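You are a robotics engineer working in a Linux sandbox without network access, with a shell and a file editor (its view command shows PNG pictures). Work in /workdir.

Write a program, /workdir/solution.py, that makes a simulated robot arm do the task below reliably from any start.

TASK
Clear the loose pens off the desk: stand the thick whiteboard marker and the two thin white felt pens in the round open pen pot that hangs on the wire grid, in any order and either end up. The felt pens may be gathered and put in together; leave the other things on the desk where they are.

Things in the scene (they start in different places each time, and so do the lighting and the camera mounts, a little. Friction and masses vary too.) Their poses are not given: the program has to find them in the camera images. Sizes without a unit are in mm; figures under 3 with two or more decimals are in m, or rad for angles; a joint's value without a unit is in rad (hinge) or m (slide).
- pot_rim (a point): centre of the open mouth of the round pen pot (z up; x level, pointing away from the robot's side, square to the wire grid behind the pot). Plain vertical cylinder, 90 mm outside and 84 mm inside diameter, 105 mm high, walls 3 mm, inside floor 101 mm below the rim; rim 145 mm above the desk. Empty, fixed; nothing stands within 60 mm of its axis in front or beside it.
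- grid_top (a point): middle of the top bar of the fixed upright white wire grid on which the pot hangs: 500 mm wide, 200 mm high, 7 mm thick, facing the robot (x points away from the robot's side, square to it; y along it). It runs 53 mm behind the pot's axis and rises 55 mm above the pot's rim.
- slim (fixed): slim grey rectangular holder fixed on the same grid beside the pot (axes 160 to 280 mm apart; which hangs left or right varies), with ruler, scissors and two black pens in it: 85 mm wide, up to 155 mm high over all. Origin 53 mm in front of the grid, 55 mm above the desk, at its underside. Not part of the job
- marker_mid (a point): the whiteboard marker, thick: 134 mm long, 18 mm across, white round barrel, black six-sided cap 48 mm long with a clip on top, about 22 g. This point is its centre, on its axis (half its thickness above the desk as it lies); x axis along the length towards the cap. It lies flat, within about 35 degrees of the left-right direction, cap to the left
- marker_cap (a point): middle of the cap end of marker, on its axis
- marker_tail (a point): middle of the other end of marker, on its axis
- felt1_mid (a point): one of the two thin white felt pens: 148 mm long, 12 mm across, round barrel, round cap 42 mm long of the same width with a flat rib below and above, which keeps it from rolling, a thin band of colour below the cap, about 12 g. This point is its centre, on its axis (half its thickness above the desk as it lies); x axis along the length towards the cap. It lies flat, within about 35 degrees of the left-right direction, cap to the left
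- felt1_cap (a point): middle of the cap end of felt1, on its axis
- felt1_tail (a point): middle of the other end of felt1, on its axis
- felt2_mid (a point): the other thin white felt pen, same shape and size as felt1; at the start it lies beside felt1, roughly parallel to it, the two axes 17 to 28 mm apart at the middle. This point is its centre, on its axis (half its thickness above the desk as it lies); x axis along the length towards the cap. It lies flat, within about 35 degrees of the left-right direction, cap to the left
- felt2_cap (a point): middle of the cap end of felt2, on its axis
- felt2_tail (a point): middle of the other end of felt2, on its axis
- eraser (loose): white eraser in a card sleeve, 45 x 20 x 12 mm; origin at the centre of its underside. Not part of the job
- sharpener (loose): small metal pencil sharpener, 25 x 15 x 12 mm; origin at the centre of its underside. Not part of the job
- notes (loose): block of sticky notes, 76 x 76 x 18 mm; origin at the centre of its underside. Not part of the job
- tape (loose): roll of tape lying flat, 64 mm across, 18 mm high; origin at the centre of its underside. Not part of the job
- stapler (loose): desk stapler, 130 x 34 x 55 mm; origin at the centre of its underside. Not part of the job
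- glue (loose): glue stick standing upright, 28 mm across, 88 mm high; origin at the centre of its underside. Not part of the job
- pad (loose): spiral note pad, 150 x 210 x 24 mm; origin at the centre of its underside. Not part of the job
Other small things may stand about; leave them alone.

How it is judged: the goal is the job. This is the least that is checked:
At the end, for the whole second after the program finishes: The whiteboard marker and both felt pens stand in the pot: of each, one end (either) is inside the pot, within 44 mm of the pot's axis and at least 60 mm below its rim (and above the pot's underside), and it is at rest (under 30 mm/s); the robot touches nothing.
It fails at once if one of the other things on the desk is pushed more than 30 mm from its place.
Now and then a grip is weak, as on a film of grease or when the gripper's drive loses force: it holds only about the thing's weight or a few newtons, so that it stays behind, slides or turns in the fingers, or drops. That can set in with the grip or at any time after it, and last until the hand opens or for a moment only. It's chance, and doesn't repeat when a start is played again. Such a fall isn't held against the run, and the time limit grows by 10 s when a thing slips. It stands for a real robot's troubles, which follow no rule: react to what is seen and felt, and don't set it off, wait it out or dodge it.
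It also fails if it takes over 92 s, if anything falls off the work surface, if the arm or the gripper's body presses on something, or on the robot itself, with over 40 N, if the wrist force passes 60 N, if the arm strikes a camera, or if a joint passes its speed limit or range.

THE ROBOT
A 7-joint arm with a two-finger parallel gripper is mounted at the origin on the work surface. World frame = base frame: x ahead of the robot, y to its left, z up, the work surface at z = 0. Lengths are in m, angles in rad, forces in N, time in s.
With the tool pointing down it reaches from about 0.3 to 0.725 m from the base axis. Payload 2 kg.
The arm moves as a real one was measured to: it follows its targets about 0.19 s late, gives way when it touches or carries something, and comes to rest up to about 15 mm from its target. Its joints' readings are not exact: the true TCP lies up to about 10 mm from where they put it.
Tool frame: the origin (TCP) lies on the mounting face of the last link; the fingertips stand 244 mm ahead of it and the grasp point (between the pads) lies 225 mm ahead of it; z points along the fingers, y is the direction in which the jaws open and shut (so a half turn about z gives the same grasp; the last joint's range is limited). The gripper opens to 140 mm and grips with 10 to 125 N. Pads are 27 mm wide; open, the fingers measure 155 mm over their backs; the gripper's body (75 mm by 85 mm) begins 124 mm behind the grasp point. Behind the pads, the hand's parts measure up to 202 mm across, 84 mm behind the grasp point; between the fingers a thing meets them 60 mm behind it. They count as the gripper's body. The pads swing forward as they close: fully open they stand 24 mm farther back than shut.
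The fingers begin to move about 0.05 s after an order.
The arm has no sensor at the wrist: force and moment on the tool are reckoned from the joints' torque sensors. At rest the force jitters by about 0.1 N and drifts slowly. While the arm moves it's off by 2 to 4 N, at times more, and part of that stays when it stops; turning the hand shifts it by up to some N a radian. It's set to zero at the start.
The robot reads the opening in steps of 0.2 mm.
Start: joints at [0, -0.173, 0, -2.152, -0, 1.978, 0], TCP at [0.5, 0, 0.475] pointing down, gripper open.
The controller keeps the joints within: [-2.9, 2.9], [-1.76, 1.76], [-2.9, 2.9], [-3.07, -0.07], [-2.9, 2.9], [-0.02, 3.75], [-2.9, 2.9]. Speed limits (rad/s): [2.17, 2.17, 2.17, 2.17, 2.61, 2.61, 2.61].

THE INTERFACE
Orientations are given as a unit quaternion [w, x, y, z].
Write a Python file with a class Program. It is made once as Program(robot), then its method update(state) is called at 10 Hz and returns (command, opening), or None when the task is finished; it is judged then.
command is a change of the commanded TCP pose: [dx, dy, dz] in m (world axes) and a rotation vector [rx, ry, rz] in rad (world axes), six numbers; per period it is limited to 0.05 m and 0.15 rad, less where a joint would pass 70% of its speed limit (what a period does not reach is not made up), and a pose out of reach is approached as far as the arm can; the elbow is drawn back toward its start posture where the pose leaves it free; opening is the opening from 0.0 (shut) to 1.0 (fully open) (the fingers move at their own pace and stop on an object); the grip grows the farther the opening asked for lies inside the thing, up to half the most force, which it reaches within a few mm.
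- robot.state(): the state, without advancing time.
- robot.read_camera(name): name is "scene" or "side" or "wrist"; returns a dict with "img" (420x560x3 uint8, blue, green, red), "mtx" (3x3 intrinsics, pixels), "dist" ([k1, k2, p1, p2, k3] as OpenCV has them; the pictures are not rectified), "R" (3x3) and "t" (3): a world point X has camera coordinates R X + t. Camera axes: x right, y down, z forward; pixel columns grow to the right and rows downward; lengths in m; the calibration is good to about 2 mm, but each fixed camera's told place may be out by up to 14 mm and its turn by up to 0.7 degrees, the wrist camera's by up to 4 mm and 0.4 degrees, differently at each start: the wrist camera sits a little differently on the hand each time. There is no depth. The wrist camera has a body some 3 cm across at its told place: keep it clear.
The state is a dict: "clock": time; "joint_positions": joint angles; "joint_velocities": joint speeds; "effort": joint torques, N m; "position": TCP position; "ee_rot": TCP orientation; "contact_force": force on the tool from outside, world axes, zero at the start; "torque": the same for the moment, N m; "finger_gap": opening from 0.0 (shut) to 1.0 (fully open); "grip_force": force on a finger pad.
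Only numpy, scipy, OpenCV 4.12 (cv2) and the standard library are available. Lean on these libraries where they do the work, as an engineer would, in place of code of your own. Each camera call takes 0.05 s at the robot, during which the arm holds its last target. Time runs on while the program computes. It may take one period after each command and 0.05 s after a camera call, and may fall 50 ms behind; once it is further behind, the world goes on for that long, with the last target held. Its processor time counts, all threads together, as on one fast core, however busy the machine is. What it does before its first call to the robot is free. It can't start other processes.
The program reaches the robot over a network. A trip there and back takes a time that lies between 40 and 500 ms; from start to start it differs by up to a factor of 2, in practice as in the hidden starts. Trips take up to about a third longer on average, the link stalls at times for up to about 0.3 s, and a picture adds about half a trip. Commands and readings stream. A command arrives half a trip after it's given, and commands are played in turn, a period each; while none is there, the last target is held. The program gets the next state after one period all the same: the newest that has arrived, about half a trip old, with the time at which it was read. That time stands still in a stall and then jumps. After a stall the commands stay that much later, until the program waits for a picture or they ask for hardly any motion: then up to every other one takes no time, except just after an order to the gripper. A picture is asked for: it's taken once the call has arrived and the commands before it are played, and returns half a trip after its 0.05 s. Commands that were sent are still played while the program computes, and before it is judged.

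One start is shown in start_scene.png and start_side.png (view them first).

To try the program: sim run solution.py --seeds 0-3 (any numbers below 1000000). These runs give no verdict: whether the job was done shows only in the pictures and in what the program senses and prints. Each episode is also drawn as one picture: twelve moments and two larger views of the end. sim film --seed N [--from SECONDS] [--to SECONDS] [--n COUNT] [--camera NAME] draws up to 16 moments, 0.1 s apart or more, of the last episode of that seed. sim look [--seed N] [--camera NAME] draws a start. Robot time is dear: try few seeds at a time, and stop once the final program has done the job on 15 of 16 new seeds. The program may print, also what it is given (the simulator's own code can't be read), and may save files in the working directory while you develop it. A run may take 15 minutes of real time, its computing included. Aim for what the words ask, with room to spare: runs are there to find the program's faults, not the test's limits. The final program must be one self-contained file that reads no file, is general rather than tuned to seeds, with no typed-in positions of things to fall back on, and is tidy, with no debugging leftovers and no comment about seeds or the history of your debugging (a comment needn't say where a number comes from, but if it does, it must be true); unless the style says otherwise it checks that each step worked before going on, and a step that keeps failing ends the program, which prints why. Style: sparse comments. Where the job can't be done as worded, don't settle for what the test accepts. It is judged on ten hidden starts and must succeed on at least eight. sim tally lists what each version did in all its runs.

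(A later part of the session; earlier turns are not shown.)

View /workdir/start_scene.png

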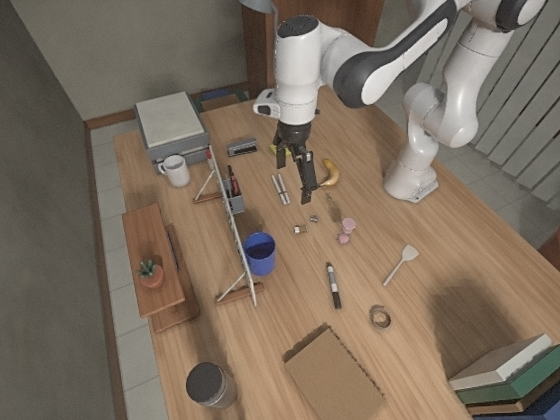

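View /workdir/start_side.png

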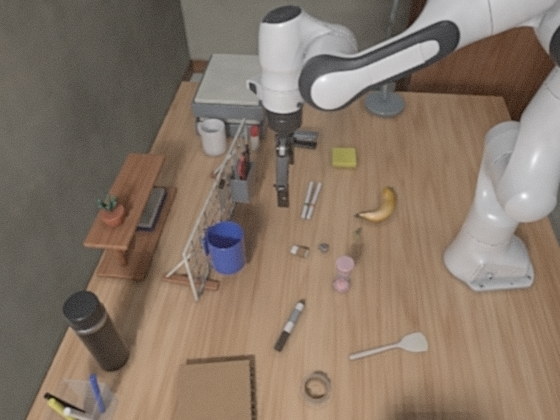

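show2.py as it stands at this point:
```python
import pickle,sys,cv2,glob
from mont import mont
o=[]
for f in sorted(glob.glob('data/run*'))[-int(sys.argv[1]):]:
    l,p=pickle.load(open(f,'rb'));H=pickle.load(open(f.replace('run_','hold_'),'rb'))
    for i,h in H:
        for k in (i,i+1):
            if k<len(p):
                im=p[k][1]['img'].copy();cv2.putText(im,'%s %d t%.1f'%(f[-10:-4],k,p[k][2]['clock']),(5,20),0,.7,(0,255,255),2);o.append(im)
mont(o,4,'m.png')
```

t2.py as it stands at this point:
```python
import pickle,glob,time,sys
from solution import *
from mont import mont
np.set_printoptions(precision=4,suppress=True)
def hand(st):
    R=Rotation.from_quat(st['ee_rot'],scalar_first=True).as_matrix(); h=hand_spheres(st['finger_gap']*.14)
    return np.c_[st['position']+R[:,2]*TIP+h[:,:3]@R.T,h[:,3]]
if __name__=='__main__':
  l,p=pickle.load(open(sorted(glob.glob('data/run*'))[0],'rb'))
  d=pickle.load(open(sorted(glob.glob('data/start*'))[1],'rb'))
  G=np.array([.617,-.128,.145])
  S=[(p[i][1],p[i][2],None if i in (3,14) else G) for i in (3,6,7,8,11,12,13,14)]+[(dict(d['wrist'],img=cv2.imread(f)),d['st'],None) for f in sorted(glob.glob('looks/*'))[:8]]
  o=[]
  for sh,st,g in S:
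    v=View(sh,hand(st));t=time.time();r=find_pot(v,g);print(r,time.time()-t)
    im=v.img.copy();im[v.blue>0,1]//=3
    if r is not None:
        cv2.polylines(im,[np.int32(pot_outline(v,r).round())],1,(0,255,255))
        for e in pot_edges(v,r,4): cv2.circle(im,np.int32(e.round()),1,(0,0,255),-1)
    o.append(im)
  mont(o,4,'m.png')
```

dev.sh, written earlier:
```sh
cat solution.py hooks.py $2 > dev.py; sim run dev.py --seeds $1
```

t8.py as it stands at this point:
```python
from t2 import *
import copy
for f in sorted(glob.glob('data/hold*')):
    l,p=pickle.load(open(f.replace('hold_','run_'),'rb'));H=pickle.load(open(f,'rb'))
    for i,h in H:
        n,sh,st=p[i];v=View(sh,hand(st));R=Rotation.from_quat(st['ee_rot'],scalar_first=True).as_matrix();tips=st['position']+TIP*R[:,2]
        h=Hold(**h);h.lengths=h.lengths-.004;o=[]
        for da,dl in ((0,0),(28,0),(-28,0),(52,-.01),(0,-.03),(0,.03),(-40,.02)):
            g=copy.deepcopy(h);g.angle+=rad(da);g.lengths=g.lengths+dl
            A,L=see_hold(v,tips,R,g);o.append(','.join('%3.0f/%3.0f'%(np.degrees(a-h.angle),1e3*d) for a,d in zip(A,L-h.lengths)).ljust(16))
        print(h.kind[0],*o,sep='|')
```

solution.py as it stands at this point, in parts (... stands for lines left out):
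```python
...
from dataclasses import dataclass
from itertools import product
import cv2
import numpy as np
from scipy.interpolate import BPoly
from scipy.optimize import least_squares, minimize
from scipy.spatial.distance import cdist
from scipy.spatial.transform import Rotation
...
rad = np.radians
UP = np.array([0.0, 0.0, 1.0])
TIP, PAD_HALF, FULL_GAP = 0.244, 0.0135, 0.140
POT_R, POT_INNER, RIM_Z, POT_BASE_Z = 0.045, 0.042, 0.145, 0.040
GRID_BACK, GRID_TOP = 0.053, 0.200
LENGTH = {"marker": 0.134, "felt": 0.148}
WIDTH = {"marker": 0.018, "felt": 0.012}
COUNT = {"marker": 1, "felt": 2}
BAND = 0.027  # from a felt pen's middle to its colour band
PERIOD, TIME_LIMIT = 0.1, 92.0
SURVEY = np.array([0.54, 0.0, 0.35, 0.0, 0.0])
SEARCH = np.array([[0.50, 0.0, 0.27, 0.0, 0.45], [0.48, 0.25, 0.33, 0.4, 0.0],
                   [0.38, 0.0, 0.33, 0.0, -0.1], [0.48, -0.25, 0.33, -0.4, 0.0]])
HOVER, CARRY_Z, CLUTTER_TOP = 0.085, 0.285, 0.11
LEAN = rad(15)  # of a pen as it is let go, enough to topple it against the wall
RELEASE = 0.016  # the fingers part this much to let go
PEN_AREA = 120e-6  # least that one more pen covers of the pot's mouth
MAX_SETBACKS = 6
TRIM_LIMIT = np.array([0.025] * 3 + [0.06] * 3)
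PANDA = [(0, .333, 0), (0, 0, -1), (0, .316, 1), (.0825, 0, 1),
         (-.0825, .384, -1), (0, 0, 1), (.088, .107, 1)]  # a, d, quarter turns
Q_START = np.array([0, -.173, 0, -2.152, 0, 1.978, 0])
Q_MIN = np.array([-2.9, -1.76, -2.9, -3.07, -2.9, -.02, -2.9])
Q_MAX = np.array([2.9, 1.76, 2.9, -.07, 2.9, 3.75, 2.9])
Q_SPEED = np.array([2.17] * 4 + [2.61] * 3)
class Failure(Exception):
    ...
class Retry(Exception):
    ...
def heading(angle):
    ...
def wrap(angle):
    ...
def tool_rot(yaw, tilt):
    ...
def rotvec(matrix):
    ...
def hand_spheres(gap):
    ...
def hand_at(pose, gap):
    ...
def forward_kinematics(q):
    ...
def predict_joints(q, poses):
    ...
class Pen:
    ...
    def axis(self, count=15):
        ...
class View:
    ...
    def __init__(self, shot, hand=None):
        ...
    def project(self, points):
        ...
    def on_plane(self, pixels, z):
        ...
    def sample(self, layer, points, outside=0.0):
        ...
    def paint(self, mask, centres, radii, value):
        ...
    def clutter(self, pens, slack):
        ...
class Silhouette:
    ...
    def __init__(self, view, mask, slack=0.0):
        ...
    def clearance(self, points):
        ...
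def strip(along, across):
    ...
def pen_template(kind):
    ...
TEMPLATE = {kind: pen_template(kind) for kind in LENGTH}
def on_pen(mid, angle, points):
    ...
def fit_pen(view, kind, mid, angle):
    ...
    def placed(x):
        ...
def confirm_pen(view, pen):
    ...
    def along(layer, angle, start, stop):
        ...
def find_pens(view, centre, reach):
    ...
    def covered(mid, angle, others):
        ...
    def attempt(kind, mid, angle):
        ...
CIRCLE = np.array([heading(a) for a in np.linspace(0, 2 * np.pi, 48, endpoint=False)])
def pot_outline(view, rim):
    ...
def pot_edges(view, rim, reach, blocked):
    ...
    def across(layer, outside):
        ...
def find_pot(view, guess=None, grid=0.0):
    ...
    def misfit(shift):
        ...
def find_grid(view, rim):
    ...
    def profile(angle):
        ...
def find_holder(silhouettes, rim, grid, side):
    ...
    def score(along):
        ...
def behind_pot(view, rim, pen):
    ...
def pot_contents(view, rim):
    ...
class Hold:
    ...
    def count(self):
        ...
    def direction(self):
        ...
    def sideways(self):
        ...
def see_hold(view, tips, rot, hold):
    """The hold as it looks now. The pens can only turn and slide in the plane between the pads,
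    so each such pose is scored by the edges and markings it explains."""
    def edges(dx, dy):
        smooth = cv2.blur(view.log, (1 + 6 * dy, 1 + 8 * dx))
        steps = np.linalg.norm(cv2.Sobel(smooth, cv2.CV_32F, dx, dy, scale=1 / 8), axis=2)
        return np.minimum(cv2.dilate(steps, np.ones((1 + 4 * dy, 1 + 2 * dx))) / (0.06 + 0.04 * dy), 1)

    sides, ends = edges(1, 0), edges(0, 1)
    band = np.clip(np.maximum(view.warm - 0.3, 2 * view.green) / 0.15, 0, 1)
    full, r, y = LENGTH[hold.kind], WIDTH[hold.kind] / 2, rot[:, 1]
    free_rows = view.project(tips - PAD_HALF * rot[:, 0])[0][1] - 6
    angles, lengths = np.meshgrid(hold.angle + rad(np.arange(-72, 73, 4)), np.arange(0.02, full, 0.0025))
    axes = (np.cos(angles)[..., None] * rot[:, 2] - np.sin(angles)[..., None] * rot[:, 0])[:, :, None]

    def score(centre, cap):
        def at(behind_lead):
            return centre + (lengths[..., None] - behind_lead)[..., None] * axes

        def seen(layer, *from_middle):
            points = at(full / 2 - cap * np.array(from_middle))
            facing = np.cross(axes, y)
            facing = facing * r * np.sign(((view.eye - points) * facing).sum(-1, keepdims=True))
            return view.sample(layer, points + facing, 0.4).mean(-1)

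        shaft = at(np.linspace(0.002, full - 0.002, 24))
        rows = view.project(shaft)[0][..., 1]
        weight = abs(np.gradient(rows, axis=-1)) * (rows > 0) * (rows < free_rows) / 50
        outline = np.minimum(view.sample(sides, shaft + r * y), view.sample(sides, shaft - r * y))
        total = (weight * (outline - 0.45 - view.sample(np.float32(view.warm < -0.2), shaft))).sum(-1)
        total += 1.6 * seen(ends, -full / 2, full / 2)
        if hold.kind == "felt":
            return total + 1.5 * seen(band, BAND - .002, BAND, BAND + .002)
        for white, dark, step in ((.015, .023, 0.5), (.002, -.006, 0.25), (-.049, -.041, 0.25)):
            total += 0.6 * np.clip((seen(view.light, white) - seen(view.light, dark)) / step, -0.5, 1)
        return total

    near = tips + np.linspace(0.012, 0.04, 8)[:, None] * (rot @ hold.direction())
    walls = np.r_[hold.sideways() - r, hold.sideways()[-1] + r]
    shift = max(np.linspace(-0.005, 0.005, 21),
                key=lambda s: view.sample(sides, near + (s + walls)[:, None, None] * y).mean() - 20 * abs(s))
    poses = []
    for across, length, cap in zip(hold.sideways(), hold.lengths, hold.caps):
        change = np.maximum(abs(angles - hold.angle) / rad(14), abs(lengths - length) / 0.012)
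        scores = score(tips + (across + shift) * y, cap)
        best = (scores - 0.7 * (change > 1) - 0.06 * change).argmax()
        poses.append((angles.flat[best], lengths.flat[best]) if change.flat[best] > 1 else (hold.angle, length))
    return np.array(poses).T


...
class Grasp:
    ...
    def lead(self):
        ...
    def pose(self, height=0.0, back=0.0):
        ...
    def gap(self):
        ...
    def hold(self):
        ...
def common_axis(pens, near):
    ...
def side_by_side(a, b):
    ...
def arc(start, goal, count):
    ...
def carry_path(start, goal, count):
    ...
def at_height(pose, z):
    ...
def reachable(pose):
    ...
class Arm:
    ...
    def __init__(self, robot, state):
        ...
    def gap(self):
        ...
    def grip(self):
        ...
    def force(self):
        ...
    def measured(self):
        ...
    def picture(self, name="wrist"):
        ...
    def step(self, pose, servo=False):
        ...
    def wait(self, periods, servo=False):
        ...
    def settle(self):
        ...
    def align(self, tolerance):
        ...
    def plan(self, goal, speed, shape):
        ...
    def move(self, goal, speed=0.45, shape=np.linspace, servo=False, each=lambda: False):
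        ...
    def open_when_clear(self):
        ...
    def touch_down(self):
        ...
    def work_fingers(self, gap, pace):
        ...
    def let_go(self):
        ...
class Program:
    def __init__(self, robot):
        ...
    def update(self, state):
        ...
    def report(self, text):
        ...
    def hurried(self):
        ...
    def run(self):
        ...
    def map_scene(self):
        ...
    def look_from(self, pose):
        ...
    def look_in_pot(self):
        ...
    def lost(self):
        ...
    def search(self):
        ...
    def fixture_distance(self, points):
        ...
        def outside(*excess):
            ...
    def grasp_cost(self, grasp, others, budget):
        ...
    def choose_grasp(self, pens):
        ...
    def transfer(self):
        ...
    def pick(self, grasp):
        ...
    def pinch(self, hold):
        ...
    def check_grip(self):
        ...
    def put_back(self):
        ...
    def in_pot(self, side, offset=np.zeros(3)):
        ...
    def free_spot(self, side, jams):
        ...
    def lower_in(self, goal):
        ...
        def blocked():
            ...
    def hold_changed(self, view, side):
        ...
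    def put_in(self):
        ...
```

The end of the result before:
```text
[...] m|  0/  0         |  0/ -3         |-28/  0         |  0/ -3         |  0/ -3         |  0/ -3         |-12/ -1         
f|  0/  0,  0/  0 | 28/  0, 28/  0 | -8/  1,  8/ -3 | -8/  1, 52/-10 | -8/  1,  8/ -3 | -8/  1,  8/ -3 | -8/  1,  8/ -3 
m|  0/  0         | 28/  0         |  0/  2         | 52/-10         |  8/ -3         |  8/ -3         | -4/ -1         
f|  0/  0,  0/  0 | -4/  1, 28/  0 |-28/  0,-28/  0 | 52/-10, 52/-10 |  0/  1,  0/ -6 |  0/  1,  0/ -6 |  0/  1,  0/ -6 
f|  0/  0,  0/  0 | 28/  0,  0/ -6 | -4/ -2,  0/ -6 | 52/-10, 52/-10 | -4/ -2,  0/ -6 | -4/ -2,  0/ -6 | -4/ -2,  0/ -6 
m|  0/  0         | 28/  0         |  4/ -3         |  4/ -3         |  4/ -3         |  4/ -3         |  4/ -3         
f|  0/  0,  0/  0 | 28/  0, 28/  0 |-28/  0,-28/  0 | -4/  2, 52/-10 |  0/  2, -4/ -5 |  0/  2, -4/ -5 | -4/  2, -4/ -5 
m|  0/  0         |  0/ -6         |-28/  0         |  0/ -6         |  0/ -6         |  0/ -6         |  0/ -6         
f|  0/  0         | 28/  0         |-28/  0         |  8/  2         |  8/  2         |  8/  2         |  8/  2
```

```bash
cd /workdir; python3 - <<'E'
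exec(open('ed.py').read())
sub("np.ones((1 + 4 * dy, 1 + 2 * dx))","np.ones((1 + 2 * dy, 1 + 2 * dx))")
sub("np.arange(-72, 73, 4)), np.arange(0.02, full, 0.0025)","np.arange(-72, 73, 3)), np.arange(0.02, full, 0.002)")
sub("/ rad(14), abs(lengths - length) / 0.012)","/ rad(10), abs(lengths - length) / 0.008)")
sub("scores - 0.7 * (change > 1) - 0.06 * change","scores - 0.45 * (change > 1) - 0.04 * change")
save()
E
python3 t8.py; cat > ex3.py <<'E'
_cg=_P.choose_grasp; _rng=np.random.default_rng()
def cg(self,pens):
    g=_cg(self,pens); g.tilt=rad(-58 if len(pens)==2 or _rng.random()<.7 else -8); g.shift=_rng.choice([0.003,0.03]); print('true',90+np.degrees(g.tilt),g.shift); return g
_P.choose_grasp=cg
_h=Grasp.hold
def h(self):
    x=_h(self); x.angle=rad(55); x.lengths=x.lengths-self.shift; return x
Grasp.hold=h
E
sh dev.sh 14-15 ex3.py | grep -v "DBG \(holder\|offset\|corr\)"; python3 show2.py 2
```

View /workdir/m.png

```text
m|  0/  0         | 28/  0         | -1/ -1         |  1/  1         |  3/  1         |  3/  1         | -7/ -1         
f|  0/  0,  0/  0 | -2/  1, 28/  0 | -4/  1, 17/ -1 |  1/  1, 16/ -1 | -3/  1, 15/ -1 | -3/  1, 15/ -1 | -1/  1,  2/ -3 
m|  0/  0         |  1/  3         |  2/  3         |  1/  3         |  0/  3         |  0/  3         |  2/  3         
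f|  0/  0,  0/  0 | -5/  0, 28/  0 | -7/  0,  2/  2 | -5/  0, 52/-10 | -6/  0,  0/  2 | -6/  0,  0/  2 | -7/  0,  2/  2 
m|  0/  0         | -2/  3         | -4/  3         | -2/  3         | -3/  3         | -3/  3         | -4/  3         
f|  0/  0,  0/  0 | -2/  3, -2/ -3 | -1/  3, -7/ -3 | -2/  1, -5/ -3 | -3/  3, -6/ -3 | -3/  3, -6/ -3 | -1/  3, -7/ -3 
m|  0/  0         | 28/  0         | -1/  1         | 28/ -3         | 27/ -3         | 27/ -3         | -4/  1         
f|  0/  0,  0/  0 | -8/ -2, 28/  0 | -1/  0,  5/ -4 | -8/ -2, 52/-10 | -3/  0, -6/ -4 | -3/  0, -6/ -4 | -1/  0,  5/ -4 
m|  0/  0         | -5/ -3         | -4/ -3         | -5/ -3         | -6/ -3         | -6/ -1         |-10/ -1         
f|  0/  0,  0/  0 | -8/  2,  4/ -2 |-10/  2,  5/ -2 | -8/  2,  4/ -2 | -9/  2,  3/ -2 | -9/  2,  3/ -2 |-10/  2,  5/ -2 
m|  0/  0         | 28/  0         |  8/ -1         | 52/-10         |  3/  1         |  3/  1         | -4/ -1         
f|  0/  0,  0/  0 | -2/  0, -2/ -6 | -4/  2, -4/ -6 | 46/ -2, 52/-10 |  0/  0,  0/ -6 |  0/  0,  0/ -6 | -1/  0,  2/ -8 
f|  0/  0,  0/  0 |  1/ -2,  1/ -6 | -4/ -2,  2/ -8 |  1/ -2,  1/ -6 | -3/ -2,  0/ -6 | -3/ -2,  0/ -6 | -4/ -2,  2/ -8 
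m|  0/  0         |  1/ -2         |  2/ -2         |  1/ -2         |  3/ -2         |  3/ -2         |  2/ -2         
f|  0/  0,  0/  0 | 28/  0, 28/  0 |-28/  0, -4/ -5 | -2/  1, 52/-10 | -3/  1, -3/ -5 | -3/  1, -3/ -5 | -1/  1, -4/ -5 
m|  0/  0         |  1/ -6         |-28/  0         |  1/ -6         |  0/ -6         |  0/ -6         | -1/ -6         
f|  0/  0         | 28/  0         |  5/  3         |  7/  3         |  6/  3         |  6/  3         |  5/  3         
seed 14: ran (61.37 s, 1.62 s of it while the program computed)
  peaks (forces smoothed over 0.04 s; joint_speed as a share of its limit): {'wrist_N': 33.14, 'joint_speed': 0.57}
  printed:
    true 31.999999999999993 0.003
      2.1 s: DBG grasp 1 [ 0.4762 -0.1637  0.0114  1.2908 -1.0123] 0.003 0.0 0.050 cost 0.8
      7.6 s: the hand met something
    true 31.999999999999993 0.003
     11.2 s: DBG grasp 1 [ 0.4765 -0.1631  0.0114  1.2895 -1.0123] 0.003 0.0 0.050 cost 0.8
     16.1 s: the hand met something
    true 82.0 0.003
     19.7 s: DBG grasp 1 [ 0.4772 -0.1639  0.0019  1.2622 -0.1396] 0.003 0.0 0.050 cost 0.7
     26.8 s: DBG shut gap 0.0154 38.1
     30.5 s: DBG rim [0.6336 0.0892 0.15  ] gap 0.0154 36.4 hold marker 0.960 [0.063] [-1.]
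     30.5 s: the marker has moved in the fingers
     32.4 s: DBG rim [0.6351 0.0965 0.1454] gap 0.0154 36.4 hold marker 1.379 [0.068] [-1.]
     35.4 s: DBG in [ 0.0004 -0.      0.0029] F [ 1.6141  0.1318 -0.2281] rest -2.5 gap 0.0154 36.4
     39.0 s: DBG inspect [0.6385 0.0875 0.1504] area 162
     39.0 s: 1 marker put in
    true 31.999999999999993 0.003
     39.0 s: DBG grasp 2 [ 0.4758  0.192   0.0114  1.5328 -1.0123] 0.003 0.0 0.066 cost 0.9
     45.7 s: DBG shut gap 0.0225 16.5
     50.1 s: DBG rim [0.6353 0.0925 0.1462] gap 0.0225 15.3 hold felt 0.960 [0.0643 0.0757] [-1. -1.]
     52.2 s: DBG in [0.0073 0.0022 0.088 ] F [0.0126 1.1866 5.3164] rest -2.6 gap 0.0225 15.6
     52.2 s: the felt met something in the pot
     53.6 s: DBG rim [0.636  0.0981 0.1392] gap 0.0225 15.1 hold felt 0.960 [0.0643 0.0757] [-1. -1.]
     56.5 s: DBG in [-0.0022 -0.0002  0.0086] F [-1.6469  0.3177  4.6324] rest -0.5 gap 0.0218 2.3
     59.5 s: DBG inspect [0.6381 0.0872 0.1504] area 557
     59.5 s: 2 felt put in
    Traceback (most recent call last):
      File "/workdir/dev.py", line 1039, in update
        try: c=_P.update(s,st)
               ~~~~~~~~~^^^^^^
      File "/workdir/dev.py", line 680, in update
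        return next(self.script, None)
      File "/workdir/dev.py", line 692, in run
        yield from task()
      File "/workdir/dev.py", line 850, in transfer
        grasp = next(filter(None, map(self.choose_grasp, groups)), None)
      File "/workdir/dev.py", line 1049, in cg
        g=_cg(self,pens); g.tilt=rad(-58 if len(pens)==2 or _rng.random()<.7 else -8); g.shift=_rng.choice([0.003,0.03]); print('true',90+np.degrees(g.tilt),g.shift); return g
                          ^^^^^^
    AttributeError: 'NoneType' object has no attribute 'tilt' and no __dict__ for setting new attributes
    
    data/run_179921939031.pkl
seed 15: ran (39.6 s, 1.16 s of it while the program computed)
  peaks (forces smoothed over 0.04 s; joint_speed as a share of its limit): {'wrist_N': 15.3, 'joint_speed': 0.61}
  printed:
    true 82.0 0.003
      1.9 s: DBG grasp 1 [ 0.4963  0.1436  0.0019  1.4557 -0.1396] 0.003 0.0 0.050 cost 1.9
      8.4 s: DBG shut gap 0.0154 38.5
     12.7 s: DBG rim [0.6515 0.1272 0.1512] gap 0.0154 36.4 hold marker 0.960 [0.063] [-1.]
     14.9 s: DBG in [-0.0002 -0.0001  0.0013] F [-4.1757 -0.7605  2.9935] rest 1.4 gap 0.0154 36.4
     17.8 s: DBG inspect [0.6568 0.1277 0.1444] area 318
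     17.8 s: 1 marker put in
    true 31.999999999999993 0.03
     17.8 s: DBG grasp 2 [ 0.4509 -0.1775  0.0114  1.4374 -1.0123] 0.03 0.0 0.066 cost 0.8
     23.6 s: DBG shut gap 0.0225 16.2
     28.0 s: DBG rim [0.6531 0.1292 0.1481] gap 0.0222 12.3 hold felt 0.960 [0.0597 0.0803] [-1. -1.]
     28.0 s: the felt has moved in the fingers
     29.5 s: DBG rim [0.6537 0.1258 0.1518] gap 0.0222 12.3 hold felt 0.620 [0.086 0.096] [-1. -1.]
     32.8 s: DBG in [ 0.0006 -0.0005  0.0029] F [-2.9002  0.5058  2.0251] rest 0.9 gap 0.0222 12.3
     35.6 s: DBG inspect [0.6568 0.1287 0.1417] area 935
     35.6 s: 2 felt put in
     38.1 s: the desk is clear and the pens are in the pot
    data/run_179921937333.pkl
seed 14 drawn, picture: /workdir/pics/film_24_14.png
seed 15 drawn, picture: /workdir/pics/film_24_15.png
2 run
```

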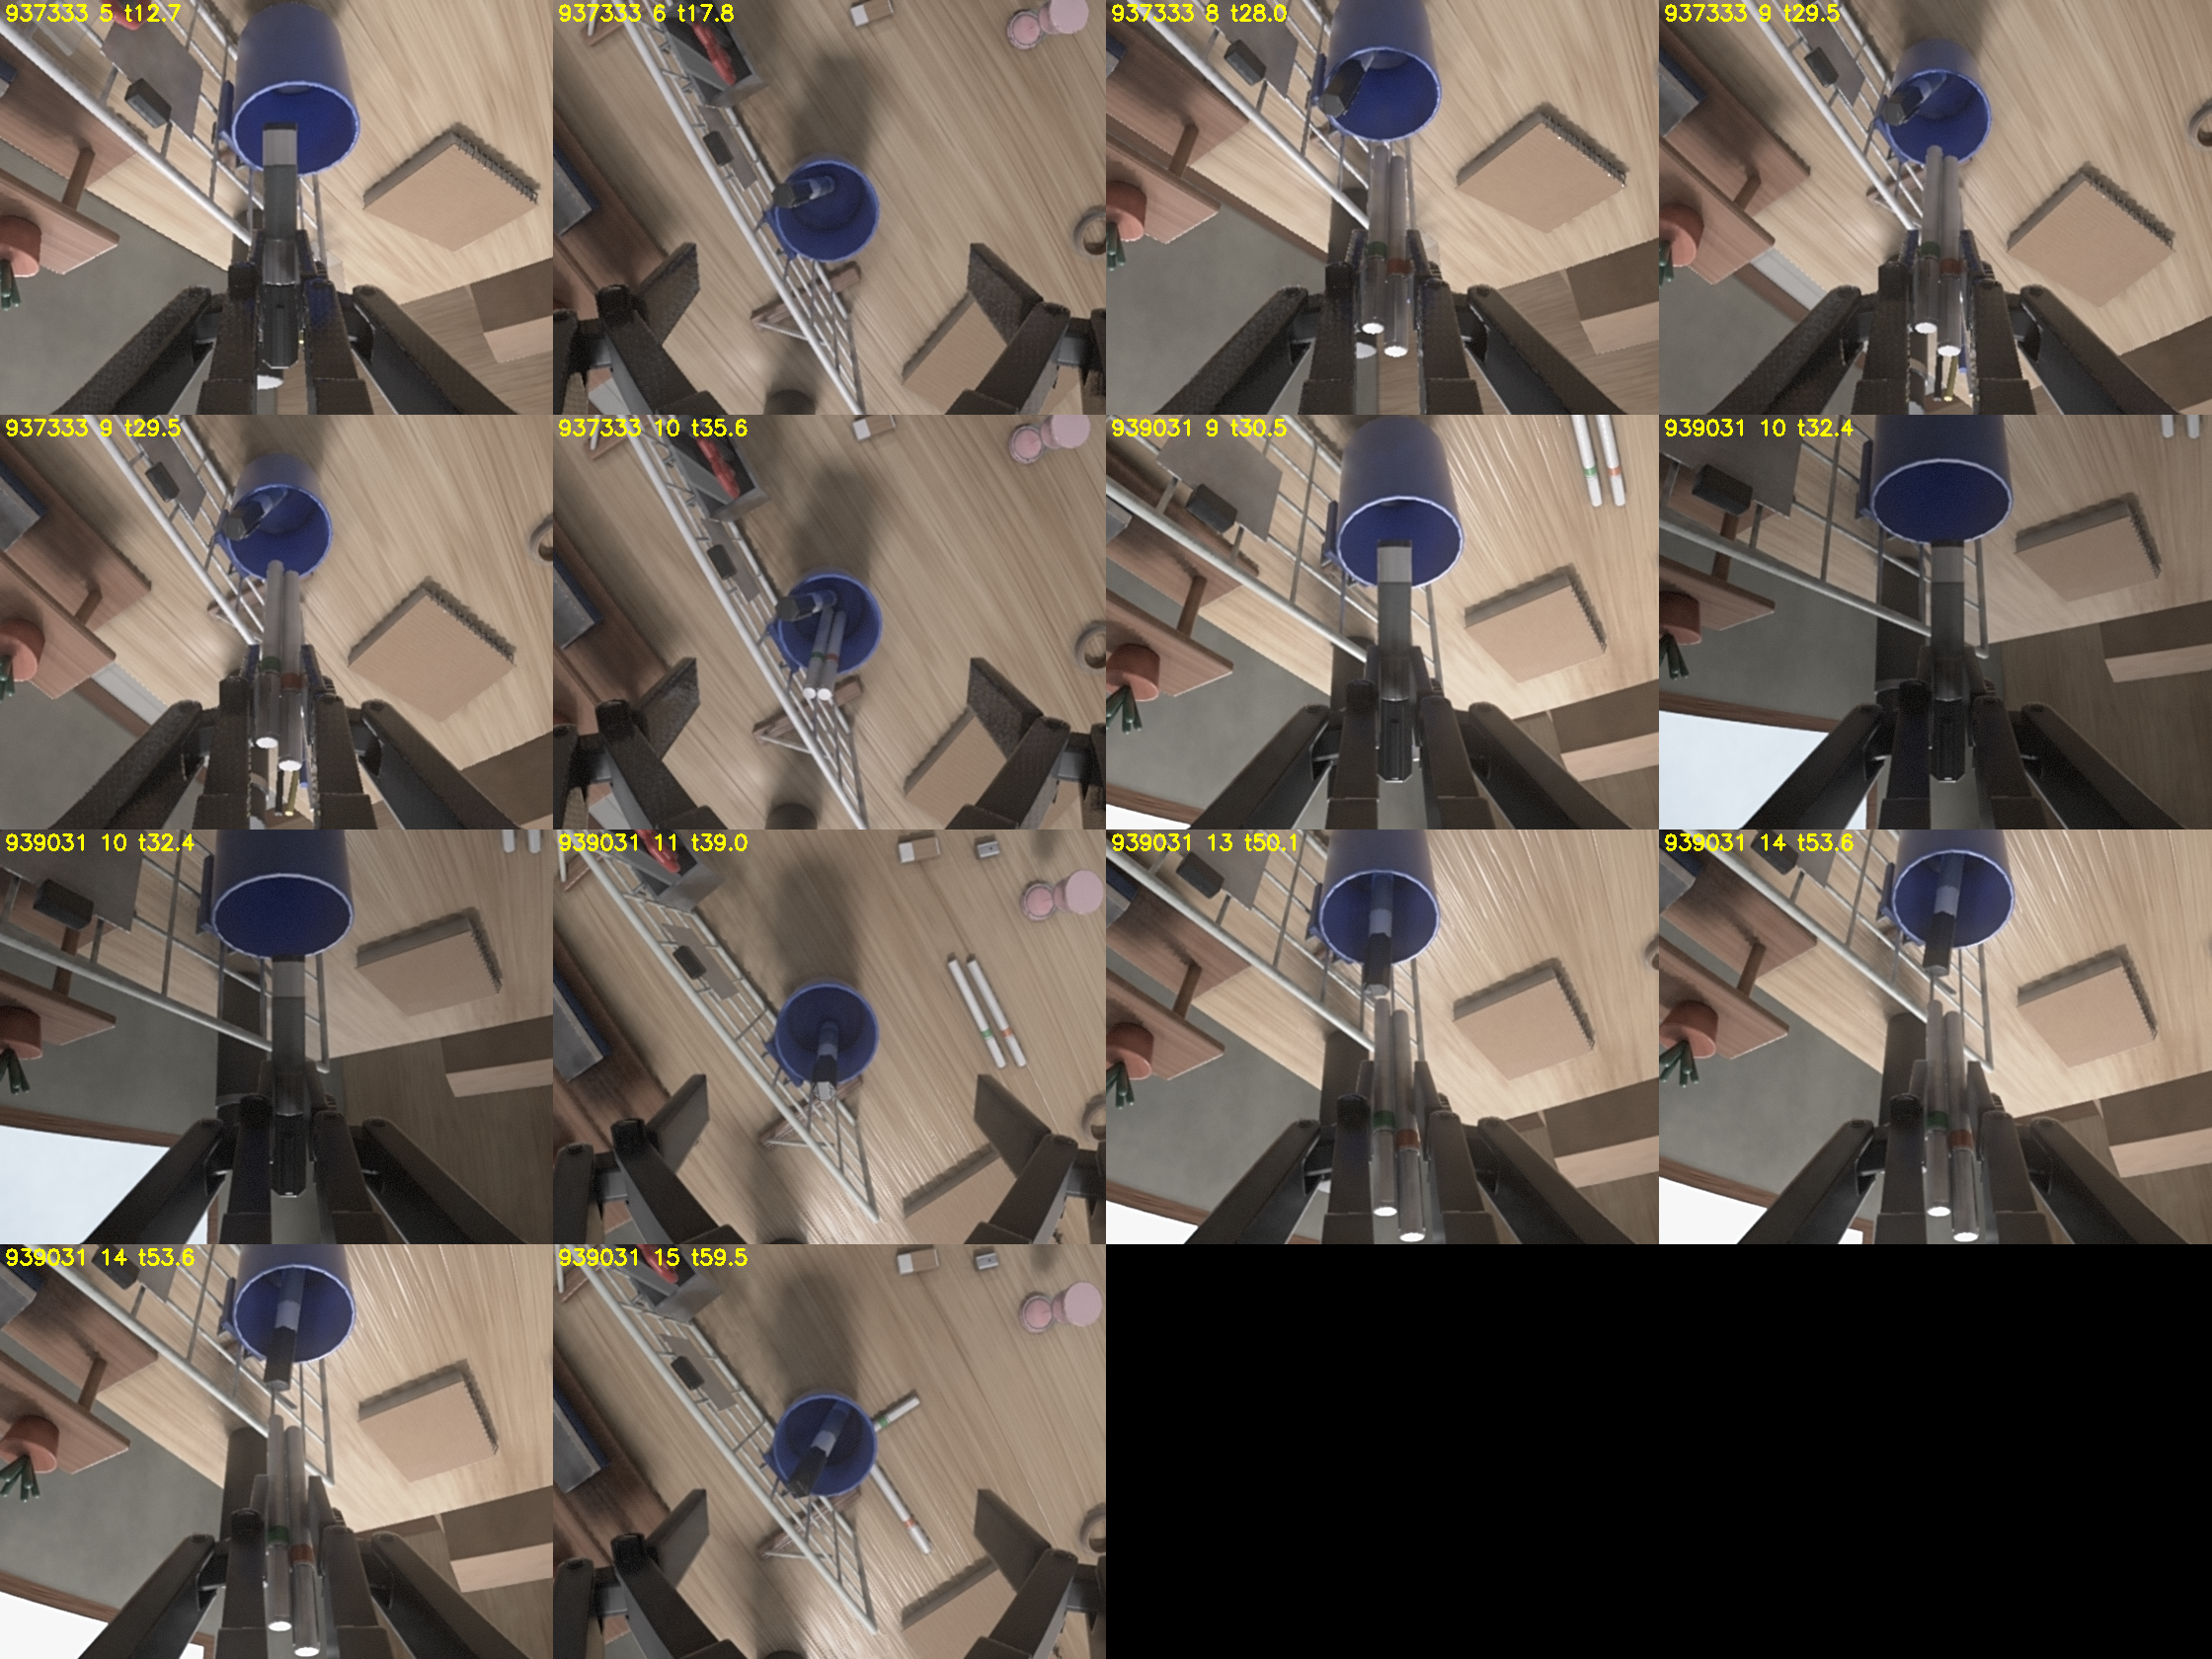

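```bash
cd /workdir; python3 - <<'E'
exec(open('ed.py').read())
rep("        shaft = at(np.linspace(0.002","        for white, dark",'''        stations = np.arange(0.003, full, 0.003)
        shaft = at(stations)
        rows = view.project(shaft)[0][..., 1]
        in_view = (rows > 0) & (rows < free_rows)
        outline = np.minimum(view.sample(sides, shaft + r * y), view.sample(sides, shaft - r * y))
        outline -= 0.45 + view.sample(blue, shaft)
        total = (outline * in_view * abs(np.gradient(rows, axis=-1))).sum(-1) / W1
        total += W2 * seen(ends, -full / 2, full / 2)
        if hold.kind == "felt":
            plain = (abs(stations - full / 2) < full / 2 - 0.006) & (abs(stations - full / 2 + cap * BAND) > 0.011)
            total -= W3 * (view.sample(ends, shaft) * in_view * plain).max(-1)
            return total + 1.5 * seen(band, BAND - .003, BAND, BAND + .003)
''')
sub("    sides, ends = edges(1, 0), edges(0, 1)","    sides, ends, blue = edges(1, 0), edges(0, 1), np.float32(view.warm < -0.2)")
sub("(0.06 + 0.04 * dy)","(W4 + W5 * dy)")
sub("/ rad(10), abs(lengths - length) / 0.008)","/ rad(W6), abs(lengths - length) / 0.008)")
sub("scores - 0.45 * (change > 1) - 0.04 * change","scores - W7 * (change > 1) - W8 * change")
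open('tune.py','w').write(s)
E
cat > t9.py <<'E'
from t2 import *
import copy,tune,itertools
from multiprocessing import Pool
TR={('939031',9):(82,.005),('939031',10):(82,0),('939031',13):(32,.003),('939031',14):(32,.003),('937333',5):(82,.003),('937333',8):(32,.03),('937333',9):(32,.004)}
C=[]
for f in sorted(glob.glob('data/hold*')):
    l,p=pickle.load(open(f.replace('hold_','run_'),'rb'));H=pickle.load(open(f,'rb'))
    for i,h in H:
        n,sh,st=p[i];v=View(sh,hand(st));R=Rotation.from_quat(st['ee_rot'],scalar_first=True).as_matrix();tips=st['position']+TIP*R[:,2]
        h=Hold(**h);k=(f[-10:-4],i)
        if k in TR: h.angle=rad(TR[k][0]);h.lengths=h.lengths+TR[k][1]
        elif k[0]<'93' and f<'data/hold_17992193': h.lengths=h.lengths-.004
        C.append((v,tips,R,h,k in TR))
def tip(a,l): return np.array([np.mean(l*np.sin(a)),np.mean(l*np.cos(a))])
def ev(W):
    for i,w in enumerate(W): setattr(tune,'W%d'%(i+1),w)
    E=[]
    for v,tips,R,h,odd in C:
        e=[]
        for da in (0,24,-24):
            g=copy.deepcopy(h);g.angle+=rad(da)
            A,L=tune.see_hold(v,tips,R,g);e.append(1e3*np.linalg.norm(tip(A,L)-tip(h.angle,h.lengths)))
        E.append(e)
    E=np.array(E);return W,(E[:,0]>1).sum(),E[:,0].max().round(),(E[:,1]>18).sum(),(E[:,2]>18).sum(),E[:,1:].mean().round(1)
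if __name__=='__main__':
    print(len(C))
    G=[(w1,w2,w3,w4,w5,5,w7,.02) for w1 in (50,25) for w2 in (1.6,) for w3 in (0,.6) for w4,w5 in ((.06,.04),(.04,.03),(.04,.1)) for w7 in (.25,.4)]
    with Pool(4) as P:
        for r in P.imap(ev,G): print(*r)
E
OMP_NUM_THREADS=1 OPENBLAS_NUM_THREADS=1 python3 t9.py
cat > t10.py <<'E'
from t2 import *
o=[[],[]]
for f in sorted(glob.glob('data/hold*'))[-11:]:
    l,p=pickle.load(open(f.replace('hold_','run_'),'rb'));H=pickle.load(open(f,'rb'))
    for i,h in H:
        if i+1>=len(p) or p[i+1][2]['finger_gap']<.9: continue
        n,sh,st=p[i+1];v=View(sh,hand(st));r=find_pot(v)
        if r is None: print('none');continue
        m,a=pot_contents(v,r);u=np.int32(v.project(r)[0])
        c=lambda x:cv2.resize(x[u[1]-65:u[1]+65,u[0]-65:u[0]+65],(195,195))
        im=v.img.copy();im[m>0,2]=255;im=c(im);cv2.putText(im,'%d'%(a*1e6),(5,20),0,.6,(0,255,255),2)
        o[0].append(np.vstack([c(v.img),im]))
mont(o[0],10,'m.png')
E
python3 t10.py
```

View /workdir/m.png

```text
24
(50, 1.6, 0, 0.06, 0.04, 5, 0.25, 0.02) 4 30.0 4 0 8.0
(50, 1.6, 0, 0.06, 0.04, 5, 0.4, 0.02) 2 7.0 6 0 9.0
(50, 1.6, 0, 0.04, 0.03, 5, 0.25, 0.02) 4 30.0 7 0 9.5
(50, 1.6, 0, 0.04, 0.03, 5, 0.4, 0.02) 1 7.0 10 1 11.6
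(50, 1.6, 0, 0.04, 0.1, 5, 0.25, 0.02) 7 29.0 4 0 8.5
(50, 1.6, 0, 0.04, 0.1, 5, 0.4, 0.02) 2 7.0 8 1 10.4
(50, 1.6, 0.6, 0.06, 0.04, 5, 0.25, 0.02) 4 12.0 2 0 7.1
(50, 1.6, 0.6, 0.06, 0.04, 5, 0.4, 0.02) 3 7.0 5 0 8.7
(50, 1.6, 0.6, 0.04, 0.03, 5, 0.25, 0.02) 3 12.0 6 0 8.5
(50, 1.6, 0.6, 0.04, 0.03, 5, 0.4, 0.02) 2 7.0 9 1 10.7
(50, 1.6, 0.6, 0.04, 0.1, 5, 0.25, 0.02) 7 14.0 4 0 7.9
(50, 1.6, 0.6, 0.04, 0.1, 5, 0.4, 0.02) 1 7.0 5 1 9.2
(25, 1.6, 0, 0.06, 0.04, 5, 0.25, 0.02) 4 29.0 6 1 9.2
(25, 1.6, 0, 0.06, 0.04, 5, 0.4, 0.02) 4 29.0 7 2 10.3
(25, 1.6, 0, 0.04, 0.03, 5, 0.25, 0.02) 4 30.0 7 2 11.2
(25, 1.6, 0, 0.04, 0.03, 5, 0.4, 0.02) 3 30.0 9 2 12.0
(25, 1.6, 0, 0.04, 0.1, 5, 0.25, 0.02) 6 29.0 6 2 9.8
(25, 1.6, 0, 0.04, 0.1, 5, 0.4, 0.02) 4 29.0 8 2 10.9
(25, 1.6, 0.6, 0.06, 0.04, 5, 0.25, 0.02) 4 29.0 4 1 8.3
(25, 1.6, 0.6, 0.06, 0.04, 5, 0.4, 0.02) 4 29.0 7 2 10.1
(25, 1.6, 0.6, 0.04, 0.03, 5, 0.25, 0.02) 4 29.0 7 2 10.3
(25, 1.6, 0.6, 0.04, 0.03, 5, 0.4, 0.02) 3 29.0 9 2 10.8
(25, 1.6, 0.6, 0.04, 0.1, 5, 0.25, 0.02) 6 29.0 8 2 10.5
(25, 1.6, 0.6, 0.04, 0.1, 5, 0.4, 0.02) 3 29.0 10 2 11.4
```

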